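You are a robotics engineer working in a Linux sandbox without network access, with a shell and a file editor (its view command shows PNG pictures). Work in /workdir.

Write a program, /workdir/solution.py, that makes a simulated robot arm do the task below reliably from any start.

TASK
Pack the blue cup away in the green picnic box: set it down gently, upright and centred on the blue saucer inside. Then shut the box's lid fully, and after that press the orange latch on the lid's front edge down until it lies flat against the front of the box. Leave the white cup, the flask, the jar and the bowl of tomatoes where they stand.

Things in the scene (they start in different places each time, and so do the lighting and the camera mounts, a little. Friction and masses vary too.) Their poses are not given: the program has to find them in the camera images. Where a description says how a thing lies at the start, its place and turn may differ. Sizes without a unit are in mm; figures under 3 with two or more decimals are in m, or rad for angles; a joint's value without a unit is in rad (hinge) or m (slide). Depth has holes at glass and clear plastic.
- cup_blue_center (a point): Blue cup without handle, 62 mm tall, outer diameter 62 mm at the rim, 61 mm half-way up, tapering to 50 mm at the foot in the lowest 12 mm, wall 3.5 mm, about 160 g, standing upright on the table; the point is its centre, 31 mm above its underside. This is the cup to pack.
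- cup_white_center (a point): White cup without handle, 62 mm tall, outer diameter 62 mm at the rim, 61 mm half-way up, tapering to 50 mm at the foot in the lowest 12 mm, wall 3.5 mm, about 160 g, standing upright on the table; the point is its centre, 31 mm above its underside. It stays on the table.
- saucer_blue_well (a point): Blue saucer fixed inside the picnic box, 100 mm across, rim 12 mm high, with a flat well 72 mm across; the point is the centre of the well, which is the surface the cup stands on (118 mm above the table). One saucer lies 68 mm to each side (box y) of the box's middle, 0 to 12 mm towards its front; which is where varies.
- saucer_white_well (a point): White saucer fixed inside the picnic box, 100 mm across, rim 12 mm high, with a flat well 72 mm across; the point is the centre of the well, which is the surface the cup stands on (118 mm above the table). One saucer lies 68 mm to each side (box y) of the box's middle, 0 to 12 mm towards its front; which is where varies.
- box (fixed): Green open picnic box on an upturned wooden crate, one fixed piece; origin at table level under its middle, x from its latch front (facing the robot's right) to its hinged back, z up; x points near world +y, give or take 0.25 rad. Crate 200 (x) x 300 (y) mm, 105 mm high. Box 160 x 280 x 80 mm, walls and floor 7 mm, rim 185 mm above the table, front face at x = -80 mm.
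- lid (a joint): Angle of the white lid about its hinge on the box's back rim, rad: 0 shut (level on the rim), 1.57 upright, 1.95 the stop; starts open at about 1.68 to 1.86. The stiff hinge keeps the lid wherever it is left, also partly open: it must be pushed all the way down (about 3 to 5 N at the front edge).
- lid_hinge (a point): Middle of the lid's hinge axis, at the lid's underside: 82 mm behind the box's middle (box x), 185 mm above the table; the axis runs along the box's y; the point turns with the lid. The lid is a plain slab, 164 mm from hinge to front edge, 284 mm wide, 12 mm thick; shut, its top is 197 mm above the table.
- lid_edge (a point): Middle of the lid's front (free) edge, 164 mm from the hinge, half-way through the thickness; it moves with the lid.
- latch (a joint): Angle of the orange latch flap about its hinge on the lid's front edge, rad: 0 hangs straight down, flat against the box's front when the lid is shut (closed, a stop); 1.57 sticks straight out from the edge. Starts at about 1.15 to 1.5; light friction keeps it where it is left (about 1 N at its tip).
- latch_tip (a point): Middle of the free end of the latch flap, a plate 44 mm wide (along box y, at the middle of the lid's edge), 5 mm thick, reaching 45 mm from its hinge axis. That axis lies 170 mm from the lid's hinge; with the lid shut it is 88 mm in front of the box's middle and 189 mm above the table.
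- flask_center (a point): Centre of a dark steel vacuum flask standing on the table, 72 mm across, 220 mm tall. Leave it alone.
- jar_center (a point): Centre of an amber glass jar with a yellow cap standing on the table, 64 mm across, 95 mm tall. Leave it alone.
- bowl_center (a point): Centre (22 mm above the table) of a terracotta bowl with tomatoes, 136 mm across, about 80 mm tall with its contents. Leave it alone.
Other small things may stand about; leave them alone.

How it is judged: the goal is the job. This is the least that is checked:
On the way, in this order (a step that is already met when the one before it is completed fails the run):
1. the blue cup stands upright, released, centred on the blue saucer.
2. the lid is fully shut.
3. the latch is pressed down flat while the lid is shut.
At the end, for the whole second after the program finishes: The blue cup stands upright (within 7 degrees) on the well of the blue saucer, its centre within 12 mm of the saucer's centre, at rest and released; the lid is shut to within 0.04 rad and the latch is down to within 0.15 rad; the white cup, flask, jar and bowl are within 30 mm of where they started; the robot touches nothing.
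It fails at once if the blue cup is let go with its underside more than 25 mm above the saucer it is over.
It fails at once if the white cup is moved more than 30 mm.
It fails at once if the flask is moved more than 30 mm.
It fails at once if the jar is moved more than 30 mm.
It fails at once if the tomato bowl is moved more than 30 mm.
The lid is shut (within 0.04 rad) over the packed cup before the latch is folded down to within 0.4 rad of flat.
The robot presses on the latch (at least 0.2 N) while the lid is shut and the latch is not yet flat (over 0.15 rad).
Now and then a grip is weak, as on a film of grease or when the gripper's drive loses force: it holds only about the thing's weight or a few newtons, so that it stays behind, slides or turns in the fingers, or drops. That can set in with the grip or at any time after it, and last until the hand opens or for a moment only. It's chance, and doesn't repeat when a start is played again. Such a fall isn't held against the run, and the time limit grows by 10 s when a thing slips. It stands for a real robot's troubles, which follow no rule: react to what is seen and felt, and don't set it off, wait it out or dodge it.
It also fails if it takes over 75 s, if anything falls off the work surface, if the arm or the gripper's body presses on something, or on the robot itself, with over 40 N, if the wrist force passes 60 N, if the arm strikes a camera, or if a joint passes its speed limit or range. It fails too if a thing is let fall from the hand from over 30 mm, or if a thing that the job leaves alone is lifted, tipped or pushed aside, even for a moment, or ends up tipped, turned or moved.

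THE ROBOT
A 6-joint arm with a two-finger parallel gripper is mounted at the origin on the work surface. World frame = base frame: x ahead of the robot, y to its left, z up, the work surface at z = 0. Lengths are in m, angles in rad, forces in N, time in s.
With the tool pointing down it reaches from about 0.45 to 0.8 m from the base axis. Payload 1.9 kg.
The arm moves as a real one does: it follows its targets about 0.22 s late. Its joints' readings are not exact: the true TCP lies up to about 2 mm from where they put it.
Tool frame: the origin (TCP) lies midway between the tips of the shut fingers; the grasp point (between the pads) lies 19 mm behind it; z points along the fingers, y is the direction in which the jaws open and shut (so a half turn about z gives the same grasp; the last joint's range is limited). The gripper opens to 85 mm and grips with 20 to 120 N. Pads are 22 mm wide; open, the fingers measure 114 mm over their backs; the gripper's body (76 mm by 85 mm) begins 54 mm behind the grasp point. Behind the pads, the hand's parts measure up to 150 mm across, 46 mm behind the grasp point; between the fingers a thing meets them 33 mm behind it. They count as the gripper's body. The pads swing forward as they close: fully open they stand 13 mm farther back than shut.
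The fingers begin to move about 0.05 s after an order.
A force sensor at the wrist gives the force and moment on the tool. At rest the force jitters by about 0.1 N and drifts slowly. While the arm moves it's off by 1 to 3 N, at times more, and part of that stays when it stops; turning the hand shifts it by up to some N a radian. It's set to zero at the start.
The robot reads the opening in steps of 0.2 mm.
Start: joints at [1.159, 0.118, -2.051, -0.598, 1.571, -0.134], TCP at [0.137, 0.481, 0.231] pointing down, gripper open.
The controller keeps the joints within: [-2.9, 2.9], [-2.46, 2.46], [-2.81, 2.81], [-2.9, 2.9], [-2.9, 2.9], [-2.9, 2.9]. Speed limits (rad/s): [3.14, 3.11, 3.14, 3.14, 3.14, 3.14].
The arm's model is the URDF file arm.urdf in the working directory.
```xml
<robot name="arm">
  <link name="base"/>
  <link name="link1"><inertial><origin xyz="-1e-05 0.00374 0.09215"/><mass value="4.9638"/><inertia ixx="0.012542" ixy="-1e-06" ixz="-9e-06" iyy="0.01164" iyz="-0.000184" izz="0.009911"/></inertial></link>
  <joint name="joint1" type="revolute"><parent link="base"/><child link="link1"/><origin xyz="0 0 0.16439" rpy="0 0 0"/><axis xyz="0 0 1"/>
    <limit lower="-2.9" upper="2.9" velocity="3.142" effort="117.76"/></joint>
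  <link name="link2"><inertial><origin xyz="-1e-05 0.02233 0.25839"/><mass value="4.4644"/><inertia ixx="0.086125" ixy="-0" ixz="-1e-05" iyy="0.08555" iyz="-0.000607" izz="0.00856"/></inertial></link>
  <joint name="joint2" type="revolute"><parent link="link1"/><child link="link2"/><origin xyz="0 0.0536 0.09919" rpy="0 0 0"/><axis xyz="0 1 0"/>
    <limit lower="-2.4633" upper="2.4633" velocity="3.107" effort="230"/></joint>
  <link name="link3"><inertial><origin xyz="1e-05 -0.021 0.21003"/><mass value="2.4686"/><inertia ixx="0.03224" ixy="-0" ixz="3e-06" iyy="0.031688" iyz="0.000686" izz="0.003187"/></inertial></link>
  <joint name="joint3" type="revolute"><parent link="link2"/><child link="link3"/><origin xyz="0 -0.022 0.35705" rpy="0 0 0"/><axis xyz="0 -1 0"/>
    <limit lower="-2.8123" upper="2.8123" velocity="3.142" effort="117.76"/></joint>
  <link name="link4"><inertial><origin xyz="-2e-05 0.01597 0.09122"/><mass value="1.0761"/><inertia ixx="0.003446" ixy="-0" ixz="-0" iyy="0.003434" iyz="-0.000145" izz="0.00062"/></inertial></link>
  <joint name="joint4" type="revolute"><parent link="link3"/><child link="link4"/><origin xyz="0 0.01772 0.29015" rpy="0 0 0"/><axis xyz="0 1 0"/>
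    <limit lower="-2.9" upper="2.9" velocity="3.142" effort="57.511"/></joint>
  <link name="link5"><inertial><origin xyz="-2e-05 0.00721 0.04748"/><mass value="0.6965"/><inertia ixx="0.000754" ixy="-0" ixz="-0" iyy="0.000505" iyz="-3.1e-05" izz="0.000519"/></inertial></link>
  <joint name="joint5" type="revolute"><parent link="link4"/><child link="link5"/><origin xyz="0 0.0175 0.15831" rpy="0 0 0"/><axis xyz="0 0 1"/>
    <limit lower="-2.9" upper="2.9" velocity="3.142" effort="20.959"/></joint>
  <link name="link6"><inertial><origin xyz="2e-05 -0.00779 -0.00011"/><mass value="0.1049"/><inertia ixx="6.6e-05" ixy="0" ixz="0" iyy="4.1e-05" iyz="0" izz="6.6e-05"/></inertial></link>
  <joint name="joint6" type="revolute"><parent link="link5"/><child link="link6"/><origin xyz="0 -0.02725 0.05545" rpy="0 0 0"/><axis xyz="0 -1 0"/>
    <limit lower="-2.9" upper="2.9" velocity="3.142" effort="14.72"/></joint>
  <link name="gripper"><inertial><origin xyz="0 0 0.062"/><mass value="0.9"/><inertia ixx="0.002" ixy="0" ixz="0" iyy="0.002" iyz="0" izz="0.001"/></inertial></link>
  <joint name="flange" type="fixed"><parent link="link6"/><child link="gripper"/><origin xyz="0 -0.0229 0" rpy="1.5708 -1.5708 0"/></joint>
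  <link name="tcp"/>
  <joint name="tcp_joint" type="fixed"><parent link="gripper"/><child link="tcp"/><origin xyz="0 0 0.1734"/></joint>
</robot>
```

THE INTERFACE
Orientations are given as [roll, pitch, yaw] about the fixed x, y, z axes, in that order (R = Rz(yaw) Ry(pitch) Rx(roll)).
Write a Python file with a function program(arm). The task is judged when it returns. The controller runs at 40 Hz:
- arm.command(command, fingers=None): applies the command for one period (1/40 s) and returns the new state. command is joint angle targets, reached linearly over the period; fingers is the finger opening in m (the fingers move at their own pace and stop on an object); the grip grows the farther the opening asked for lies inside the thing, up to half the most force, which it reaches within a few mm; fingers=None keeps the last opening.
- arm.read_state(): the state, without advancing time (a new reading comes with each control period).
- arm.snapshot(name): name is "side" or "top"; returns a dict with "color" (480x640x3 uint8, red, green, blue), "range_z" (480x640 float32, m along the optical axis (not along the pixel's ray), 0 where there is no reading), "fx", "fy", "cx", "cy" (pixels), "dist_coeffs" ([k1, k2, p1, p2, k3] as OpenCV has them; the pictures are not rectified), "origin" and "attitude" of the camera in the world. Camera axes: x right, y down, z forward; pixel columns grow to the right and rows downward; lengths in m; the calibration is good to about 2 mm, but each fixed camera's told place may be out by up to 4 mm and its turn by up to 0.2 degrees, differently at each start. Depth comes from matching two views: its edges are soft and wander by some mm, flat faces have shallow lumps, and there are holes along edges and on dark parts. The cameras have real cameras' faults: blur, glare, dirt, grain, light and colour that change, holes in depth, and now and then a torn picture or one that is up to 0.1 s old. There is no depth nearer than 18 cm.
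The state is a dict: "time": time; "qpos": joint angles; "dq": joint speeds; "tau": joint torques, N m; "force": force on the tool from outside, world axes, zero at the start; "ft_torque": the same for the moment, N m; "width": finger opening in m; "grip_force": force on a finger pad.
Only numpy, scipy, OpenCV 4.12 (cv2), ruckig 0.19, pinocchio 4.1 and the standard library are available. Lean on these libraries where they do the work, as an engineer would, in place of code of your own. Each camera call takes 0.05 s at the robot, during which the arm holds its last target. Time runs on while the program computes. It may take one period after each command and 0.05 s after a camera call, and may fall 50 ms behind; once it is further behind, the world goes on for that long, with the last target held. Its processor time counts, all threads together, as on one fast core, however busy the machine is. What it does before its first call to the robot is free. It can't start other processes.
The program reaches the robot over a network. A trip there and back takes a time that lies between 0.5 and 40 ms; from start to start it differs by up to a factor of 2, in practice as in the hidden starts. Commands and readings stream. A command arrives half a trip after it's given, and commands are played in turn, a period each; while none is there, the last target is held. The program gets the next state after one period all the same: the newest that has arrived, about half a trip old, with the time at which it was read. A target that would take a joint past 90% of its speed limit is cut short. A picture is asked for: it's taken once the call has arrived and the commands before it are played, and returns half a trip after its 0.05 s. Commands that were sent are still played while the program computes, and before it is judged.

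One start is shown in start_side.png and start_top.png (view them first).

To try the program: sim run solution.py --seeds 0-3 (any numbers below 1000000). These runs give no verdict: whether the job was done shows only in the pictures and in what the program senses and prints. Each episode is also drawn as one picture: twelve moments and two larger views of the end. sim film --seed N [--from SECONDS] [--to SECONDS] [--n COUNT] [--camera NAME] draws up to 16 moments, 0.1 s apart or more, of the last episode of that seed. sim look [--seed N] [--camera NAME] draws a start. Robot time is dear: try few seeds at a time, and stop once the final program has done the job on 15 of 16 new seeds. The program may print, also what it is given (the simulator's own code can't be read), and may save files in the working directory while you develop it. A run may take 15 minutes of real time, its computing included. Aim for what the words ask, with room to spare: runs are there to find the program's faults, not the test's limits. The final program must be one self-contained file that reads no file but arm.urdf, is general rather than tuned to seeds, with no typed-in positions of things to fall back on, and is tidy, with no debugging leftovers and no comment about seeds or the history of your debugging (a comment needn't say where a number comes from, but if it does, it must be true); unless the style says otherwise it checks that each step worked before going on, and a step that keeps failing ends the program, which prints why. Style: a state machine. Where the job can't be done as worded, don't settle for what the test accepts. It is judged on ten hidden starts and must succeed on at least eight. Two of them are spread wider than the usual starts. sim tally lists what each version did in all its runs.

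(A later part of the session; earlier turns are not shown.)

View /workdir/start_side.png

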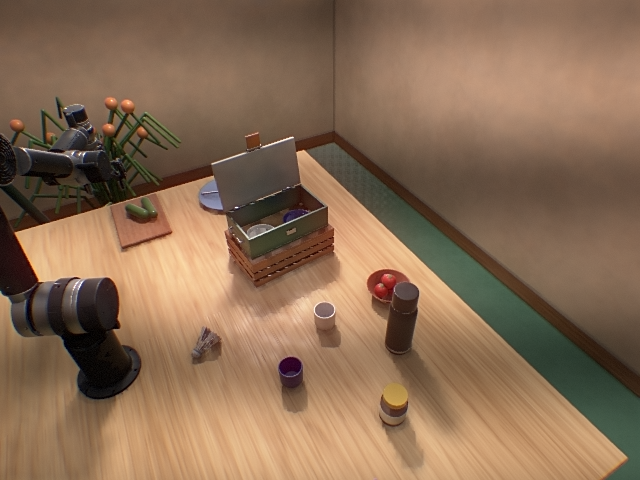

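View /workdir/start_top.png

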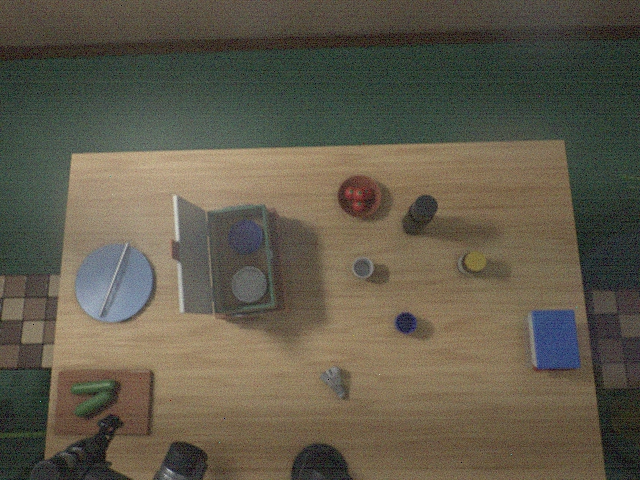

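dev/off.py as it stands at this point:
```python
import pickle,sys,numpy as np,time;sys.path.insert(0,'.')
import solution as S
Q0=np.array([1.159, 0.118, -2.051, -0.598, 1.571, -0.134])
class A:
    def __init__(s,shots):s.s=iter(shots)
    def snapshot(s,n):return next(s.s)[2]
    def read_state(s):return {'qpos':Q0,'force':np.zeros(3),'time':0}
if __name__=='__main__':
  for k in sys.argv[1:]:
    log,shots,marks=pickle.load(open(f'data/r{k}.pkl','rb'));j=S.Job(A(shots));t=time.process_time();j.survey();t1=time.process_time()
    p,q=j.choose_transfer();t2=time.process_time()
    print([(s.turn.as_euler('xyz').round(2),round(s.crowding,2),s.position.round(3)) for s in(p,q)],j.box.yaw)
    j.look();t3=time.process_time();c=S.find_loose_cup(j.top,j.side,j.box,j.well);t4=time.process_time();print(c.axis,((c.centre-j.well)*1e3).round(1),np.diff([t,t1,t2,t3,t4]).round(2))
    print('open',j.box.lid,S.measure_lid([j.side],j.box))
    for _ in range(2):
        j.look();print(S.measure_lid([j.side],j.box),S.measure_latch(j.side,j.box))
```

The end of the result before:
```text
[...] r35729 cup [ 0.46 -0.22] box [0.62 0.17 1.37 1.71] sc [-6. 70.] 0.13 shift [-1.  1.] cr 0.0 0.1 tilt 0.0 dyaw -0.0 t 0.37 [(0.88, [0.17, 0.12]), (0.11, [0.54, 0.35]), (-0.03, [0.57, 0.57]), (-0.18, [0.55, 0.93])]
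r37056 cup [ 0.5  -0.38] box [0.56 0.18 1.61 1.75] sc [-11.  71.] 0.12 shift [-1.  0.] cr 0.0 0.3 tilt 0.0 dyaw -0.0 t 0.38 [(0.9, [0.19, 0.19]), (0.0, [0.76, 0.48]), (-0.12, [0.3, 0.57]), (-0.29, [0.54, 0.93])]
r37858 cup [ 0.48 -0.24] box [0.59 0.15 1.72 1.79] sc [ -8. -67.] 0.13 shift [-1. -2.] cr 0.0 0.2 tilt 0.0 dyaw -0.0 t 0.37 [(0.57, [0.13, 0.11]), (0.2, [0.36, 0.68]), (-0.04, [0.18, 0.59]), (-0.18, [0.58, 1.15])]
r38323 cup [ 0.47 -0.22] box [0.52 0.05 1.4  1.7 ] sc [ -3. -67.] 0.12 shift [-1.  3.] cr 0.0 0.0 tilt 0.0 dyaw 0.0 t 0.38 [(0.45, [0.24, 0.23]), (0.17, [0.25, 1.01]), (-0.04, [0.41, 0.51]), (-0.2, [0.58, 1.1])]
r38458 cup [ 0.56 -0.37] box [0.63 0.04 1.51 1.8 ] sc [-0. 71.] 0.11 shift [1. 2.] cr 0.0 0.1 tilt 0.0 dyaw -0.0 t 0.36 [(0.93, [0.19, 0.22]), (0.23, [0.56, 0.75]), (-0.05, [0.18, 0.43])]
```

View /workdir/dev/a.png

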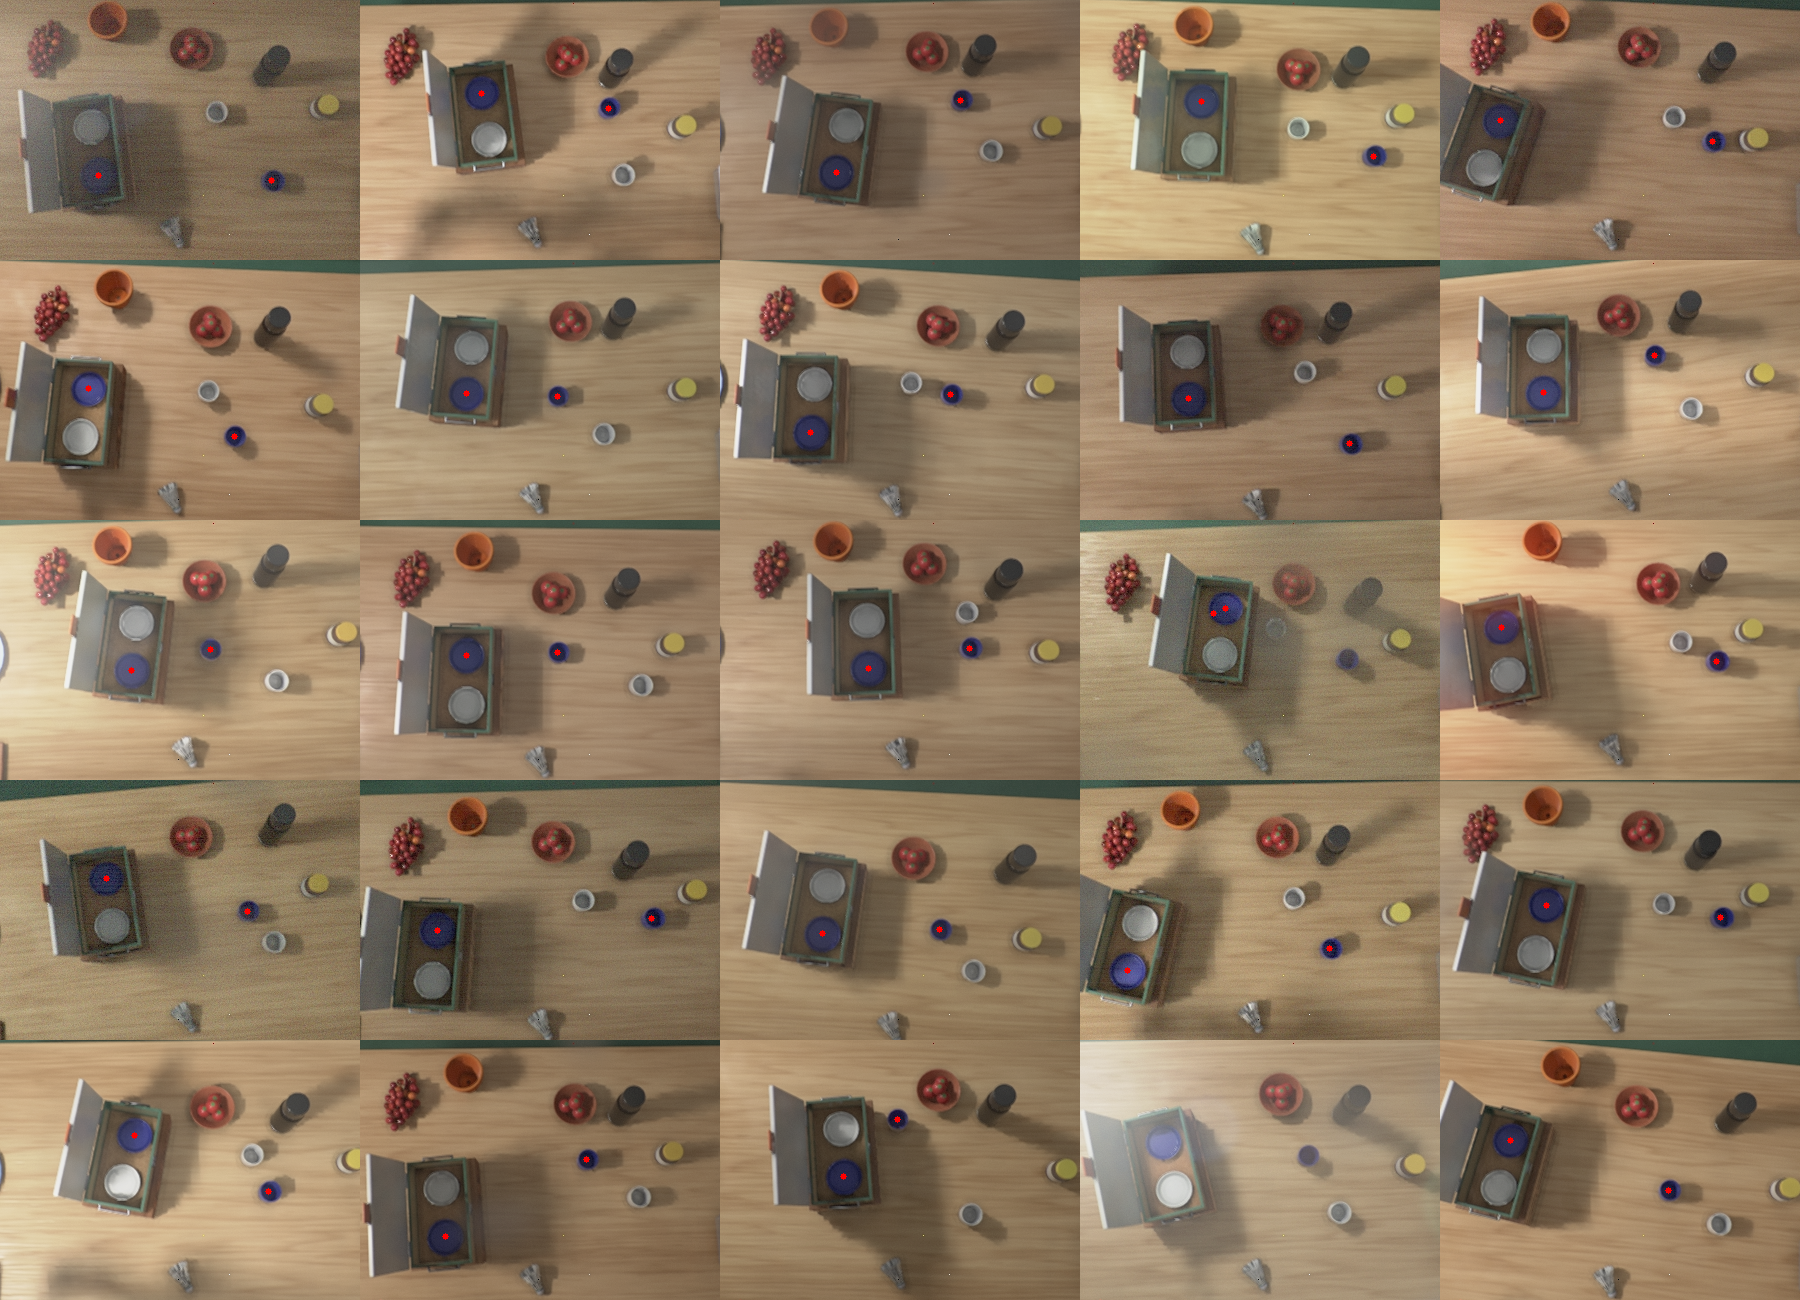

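```bash
cd /workdir; cat > dev/feat.py <<'E'
import sys,glob;sys.path.insert(0,'dev')
from off import *
import cv2
np.set_printoptions(linewidth=200,suppress=True)
for f in sorted(glob.glob('data/g*.pkl'))+sorted(glob.glob('data/r*.pkl')):
    log,shots,marks=pickle.load(open(f,'rb'));j=S.Job(A(shots));j.look();top,side=j.top,j.side
    spots = top.on_level(top.origin + top.rays, .031)
    blobs = cv2.GaussianBlur(top.blueness, (0, 0), 6) - cv2.GaussianBlur(top.blueness, (0, 0), 12)
    P=top.points();out=[]
    for rank,px in enumerate(S.peaks(blobs*S.in_work_area(spots),.003,14)):
        xy,m=S.fit_outline([top],lambda xy:S.Cup(S.at_height(xy,.031),S.UP).surface(),spots[tuple(px)][:2])
        d=S.level_distance(P,xy)
        if (d<.034).sum()<50:continue
        h=np.percentile(P[d<.034,2],90);o=np.median(P[(d>.045)&(d<.06),2]);mid=np.median(P[d<.012,2]) if (d<.012).any() else -1
        if not(.02<h<.085 and o<.015):continue
        r=[]
        for c,sh in((top,shots[0]),(side,shots[3])):
            col=cv2.GaussianBlur(sh[2]['color'].astype(np.float32),(0,0),1)
            g=lambda Q:np.array([np.median(S.sample(col[...,k],c.project(Q))) for k in range(3)])
            i=g(S.disc(xy,.018,.05));e=g(S.disc(xy,.07,.03));ex=lambda v:v[2]-(v[0]+v[1])/2
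            r+=[ex(i)/(i.mean()*2+10),ex(i)/(i.mean()*2+10)-ex(e)/(e.mean()*2+10),i[1]/e[1],(i[1]-e[1])/max(ex(i)-ex(e),3)]
        out.append(f"  {rank} m{m:.2f} h{h*1e3:.0f} mid{mid*1e3:.0f} {np.round(r,2)}")
    print(f[5:-4],*out)
E
python3 dev/feat.py
```

```text
g349787   0 m0.21 h32 mid5 [ 0.17  0.32  0.41 -1.21  0.53  0.74  0.13 -1.25]   5 m0.43 h35 mid5 [-0.02  0.14  0.81 -0.64 -0.06  0.13  0.73 -0.88]   8 m0.71 h42 mid25 [-0.04  0.1   1.04  0.17 -0.14  0.04  1.12  2.26]
g350684   0 m0.18 h37 mid6 [ 0.36  0.52  0.25 -1.26  0.54  0.75  0.15 -1.11]   6 m0.27 h33 mid7 [-0.01  0.14  0.86 -0.47 -0.05  0.15  0.81 -0.57]   12 m0.86 h43 mid45 [-0.04  0.13  0.96 -0.17 -0.11  0.09  0.84 -0.68]
g351564   0 m0.21 h35 mid1 [ 0.24  0.39  0.3  -1.34  0.56  0.72  0.11 -1.48]   6 m0.26 h34 mid4 [-0.01  0.14  0.8  -0.67 -0.03  0.13  0.73 -0.97]
g351675   0 m0.17 h37 mid9 [ 0.24  0.42  0.31 -1.29  0.13  0.29  0.24 -1.87]   7 m0.30 h34 mid5 [-0.03  0.14  0.89 -0.37 -0.05  0.12  0.99 -0.05]   8 m0.87 h45 mid43 [-0.04  0.14  0.95 -0.2  -0.08  0.02  0.98 -0.37]
g352363   0 m0.22 h35 mid4 [ 0.3   0.47  0.31 -1.13  0.58  0.81  0.08 -1.2 ]   6 m0.30 h35 mid9 [-0.    0.16  0.81 -0.58 -0.09  0.15  0.8  -0.55]   10 m0.87 h45 mid40 [-0.02  0.15  1.08  0.25 -0.17  0.05  0.99 -0.09]   11 m0.87 h22 mid11 [ 0.09  0.13  0.94 -0.26 -0.11 -0.01  0.98 -0.45]
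g354432   0 m0.17 h28 mid4 [ 0.3   0.46  0.28 -1.25  0.18  0.32  0.32 -1.63]   7 m0.32 h32 mid8 [-0.01  0.15  0.78 -0.69 -0.02  0.07  0.72 -1.84]   13 m0.79 h48 mid48 [-0.03  0.15  0.97 -0.09 -0.11  0.07  0.98 -0.15]
g355736   0 m0.22 h28 mid5 [ 0.24  0.39  0.35 -1.24  0.25  0.38  0.34 -1.29]   5 m0.09 h29 mid3 [-0.    0.15  0.79 -0.69 -0.03  0.11  0.7  -1.3 ]   10 m0.89 h45 mid45 [-0.02  0.14  0.96 -0.13 -0.08  0.02  0.94 -1.16]
g357042   0 m0.25 h32 mid4 [ 0.33  0.47  0.26 -1.37  0.62  0.79  0.09 -1.49]   6 m0.46 h31 mid3 [-0.    0.14  0.91 -0.32 -0.04  0.12  1.03  0.14]   8 m0.98 h42 mid44 [-0.02  0.12  1.05  0.18 -0.07  0.07  1.08  0.64]
g360754   0 m0.13 h33 mid6 [ 0.3   0.46  0.25 -1.38  0.41  0.59  0.19 -1.32]   6 m0.44 h36 mid9 [-0.02  0.13  0.97 -0.11 -0.08  0.08  1.09  0.57]   10 m0.94 h43 mid46 [-0.02  0.13  1.04  0.14 -0.07  0.11  0.8  -0.75]
g361812   0 m0.29 h35 mid3 [ 0.32  0.48  0.28 -1.23  0.05  0.22  0.29 -1.74]   6 m0.22 h31 mid11 [-0.    0.16  0.81 -0.6  -0.1   0.07  0.67 -1.6 ]   12 m0.85 h46 mid45 [-0.02  0.14  0.87 -0.46 -0.08  0.09  0.68 -1.38]
g361957   0 m0.28 h31 mid4 [ 0.17  0.31  0.54 -0.89  0.32  0.48  0.34 -1.  ]   6 m0.10 h34 mid2 [-0.01  0.14  0.88 -0.4  -0.03  0.15  0.9  -0.32]   8 m0.88 h46 mid45 [-0.02  0.14  1.1   0.37 -0.11  0.06  0.92 -0.53]
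g362350   0 m0.28 h30 mid4 [ 0.26  0.4   0.32 -1.34  0.24  0.35  0.36 -1.36]   6 m0.21 h36 mid5 [-0.01  0.14  0.83 -0.59 -0.04  0.12  0.77 -0.88]
g362644   0 m0.19 h37 mid9 [ 0.27  0.41  0.36 -1.16  0.4   0.52  0.28 -1.17]   6 m0.22 h32 mid9 [-0.01  0.14  0.99 -0.03  0.01  0.14  1.    0.01]   11 m0.91 h45 mid47 [-0.01  0.14  0.95 -0.17 -0.04  0.05  0.91 -0.91]
g363405   5 m0.24 h31 mid2 [ 0.03  0.18  0.53 -1.43  0.05  0.19  0.5  -1.45]   7 m0.87 h21 mid17 [0.14 0.13 1.06 0.2  0.08 0.01 1.17 3.58]   8 m0.51 h23 mid16 [0.15 0.14 1.01 0.04 0.08 0.11 1.22 0.85]   11 m0.80 h43 mid45 [-0.03  0.11  0.9  -0.44 -0.12  0.06  0.96 -0.28]
g367828   0 m0.21 h36 mid5 [ 0.29  0.45  0.22 -1.42  0.14  0.35  0.06 -1.79]   6 m0.26 h32 mid6 [-0.02  0.15  0.71 -0.91 -0.08  0.13  0.66 -1.05]   8 m0.77 h43 mid46 [-0.02  0.14  0.95 -0.16 -0.18  0.    0.92 -2.55]
g369442   0 m0.19 h35 mid8 [ 0.15  0.29  0.38 -1.45  0.38  0.53  0.18 -1.57]   6 m0.30 h35 mid8 [-0.03  0.13  0.79 -0.76 -0.    0.15  0.75 -0.83]   8 m1.01 h44 mid44 [-0.01  0.15  0.94 -0.21 -0.05  0.07  0.86 -0.87]
g372159   0 m0.16 h39 mid7 [ 0.4   0.56  0.24 -1.21  0.56  0.73  0.13 -1.38]   6 m0.30 h31 mid5 [-0.01  0.15  0.8  -0.65 -0.01  0.14  0.83 -0.61]   9 m0.97 h22 mid12 [ 0.13  0.11  0.96 -0.2  -0.03 -0.01  1.03  1.26]   10 m0.81 h47 mid41 [-0.02  0.14  1.11  0.4  -0.06  0.07  1.03  0.25]
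g373400   0 m0.24 h31 mid6 [ 0.22  0.39  0.33 -1.23  0.32  0.51  0.21 -1.42]   6 m0.20 h33 mid6 [-0.01  0.16  0.79 -0.65 -0.04  0.16  0.69 -0.95]   11 m0.80 h48 mid49 [-0.03  0.15  0.96 -0.12 -0.07  0.12  0.72 -1.06]
g373604   0 m0.14 h33 mid6 [ 0.38  0.54  0.24 -1.22  0.47  0.66  0.16 -1.3 ]   6 m0.22 h33 mid5 [-0.01  0.16  0.77 -0.73 -0.05  0.15  0.8  -0.62]   12 m0.70 h46 mid46 [-0.03  0.14  1.06  0.22 -0.1   0.09  1.1   0.6 ]
g380738   0 m0.18 h38 mid8 [ 0.37  0.53  0.25 -1.27  0.53  0.63  0.16 -1.72]   6 m0.29 h34 mid5 [-0.01  0.15  0.76 -0.79 -0.03  0.01  0.88 -3.65]   12 m0.72 h46 mid49 [-0.02  0.15  1.03  0.1  -0.01  0.02  0.99 -0.31]
g383213   0 m0.13 h33 mid2 [ 0.26  0.41  0.29 -1.42  0.39  0.56  0.13 -1.62]   7 m0.24 h33 mid4 [-0.02  0.13  0.75 -0.92 -0.04  0.14  0.74 -0.9 ]   10 m0.97 h20 mid15 [ 0.12  0.11  1.03  0.13 -0.08 -0.01  1.02  0.8 ]   13 m0.62 h46 mid33 [-0.04  0.11  0.91 -0.38 -0.12  0.04  0.92 -0.77]
g384791   0 m0.21 h37 mid5 [ 0.33  0.51  0.24 -1.27  0.26  0.46  0.22 -1.46]   6 m0.19 h35 mid6 [-0.02  0.15  0.71 -0.88 -0.07  0.13  0.66 -1.16]   13 m0.68 h44 mid41 [-0.04  0.12  1.08  0.34 -0.12  0.07  1.13  1.35]
g385127   0 m0.36 h36 mid8 [ 0.31  0.47  0.29 -1.13  0.01  0.13  0.72 -1.04]   6 m0.21 h31 mid9 [-0.01  0.16  0.75 -0.76 -0.06  0.14  0.72 -0.9 ]   11 m0.81 h45 mid44 [-0.05  0.12  1.02  0.07 -0.11  0.09  0.88 -0.59]
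g385266   4 m0.22 h32 mid7 [ 0.03  0.15  0.56 -1.56 -0.04  0.08  0.61 -1.9 ]   6 m0.28 h32 mid8 [-0.01  0.12  0.8  -0.78 -0.02  0.14  0.7  -1.  ]   11 m0.84 h46 mid45 [-0.02  0.1   0.91 -0.43 -0.12  0.05  0.91 -0.67]
r34492   0 m0.16 h32 mid5 [ 0.35  0.52  0.22 -1.38  0.28  0.45  0.16 -1.71]   6 m0.16 h34 mid6 [-0.    0.18  0.75 -0.68 -0.04  0.15  0.77 -0.72]   11 m0.92 h45 mid44 [-0.03  0.15  0.95 -0.18 -0.08  0.07  0.78 -1.39]
r34826   0 m0.17 h34 mid6 [ 0.33  0.49  0.27 -1.21  0.46  0.72  0.12 -1.18]   7 m0.47 h31 mid2 [-0.01  0.15  1.22  0.7  -0.12  0.14  1.07  0.26]   12 m0.75 h46 mid47 [-0.02  0.14  1.03  0.09 -0.2   0.05  0.94 -0.46]
r35463   2 m0.28 h32 mid6 [ 0.11  0.22  0.45 -1.69  0.09  0.18  0.44 -2.08]   6 m0.23 h33 mid3 [-0.01  0.13  0.78 -0.86 -0.06  0.13  0.66 -1.14]   8 m0.69 h42 mid34 [-0.02  0.14  0.97 -0.09 -0.09  0.07  0.91 -0.58]   12 m0.82 h29 mid1 [-0.11  0.01  1.    0.08 -0.18  0.01  1.03  1.97]
r35568   0 m0.26 h37 mid6 [ 0.33  0.48  0.26 -1.35  0.19  0.34  0.33 -1.39]   6 m0.26 h34 mid5 [ 0.    0.16  0.81 -0.6  -0.01  0.16  0.83 -0.49]   8 m0.89 h43 mid44 [-0.02  0.13  1.08  0.29 -0.1   0.05  0.97 -0.25]
r35653   0 m0.21 h36 mid8 [ 0.36  0.47  0.27 -1.48  0.7   0.86  0.08 -1.52]   7 m0.45 h34 mid7 [ 0.04  0.14  0.74 -1.01 -0.03  0.08  0.7  -1.7 ]   10 m1.19 h20 mid16 [ 0.15  0.12  0.87 -0.59  0.01  0.07  1.05  0.34]   12 m0.78 h49 mid51 [ 0.03  0.13  0.89 -0.41 -0.09  0.08  0.85 -0.83]
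r35729   0 m0.17 h32 mid5 [ 0.38  0.55  0.22 -1.28  0.67  0.84  0.09 -1.41]   6 m0.57 h31 mid4 [-0.01  0.16  0.86 -0.41 -0.01  0.16  0.93 -0.22]   11 m0.86 h42 mid41 [-0.03  0.15  0.9  -0.31 -0.06  0.1   0.78 -0.97]
r37056   0 m0.19 h39 mid6 [ 0.4   0.56  0.21 -1.34  0.7   0.94  0.05 -1.32]   7 m0.30 h34 mid6 [-0.01  0.14  0.78 -0.78 -0.1   0.13  0.78 -0.71]   11 m0.84 h46 mid48 [-0.02  0.15  0.99 -0.02 -0.16  0.08  0.98 -0.13]
r37858   0 m0.13 h33 mid8 [ 0.38  0.54  0.21 -1.36  0.31  0.47  0.23 -1.44]   6 m0.18 h34 mid5 [-0.01  0.15  0.83 -0.54 -0.02  0.16  0.81 -0.58]   12 m0.84 h44 mid43 [-0.02  0.15  0.98 -0.07 -0.05  0.05  0.88 -1.11]
r38323   0 m0.24 h28 mid4 [ 0.34  0.49  0.38 -0.9   0.15  0.32  0.47 -1.02]   6 m0.41 h31 mid0 [ 0.01  0.17  1.09  0.25 -0.08  0.11  1.1   0.43]   10 m0.92 h42 mid42 [-0.01  0.15  1.02  0.07 -0.08  0.1   0.85 -0.65]
r38458   0 m0.19 h39 mid9 [ 0.41  0.55  0.21 -1.31  0.75  0.95  0.04 -1.27]   6 m0.18 h33 mid8 [-0.    0.14  0.84 -0.54 -0.03  0.15  0.91 -0.27]   13 m0.78 h46 mid47 [-0.02  0.13  0.9  -0.35 -0.1   0.1   0.89 -0.47]
```

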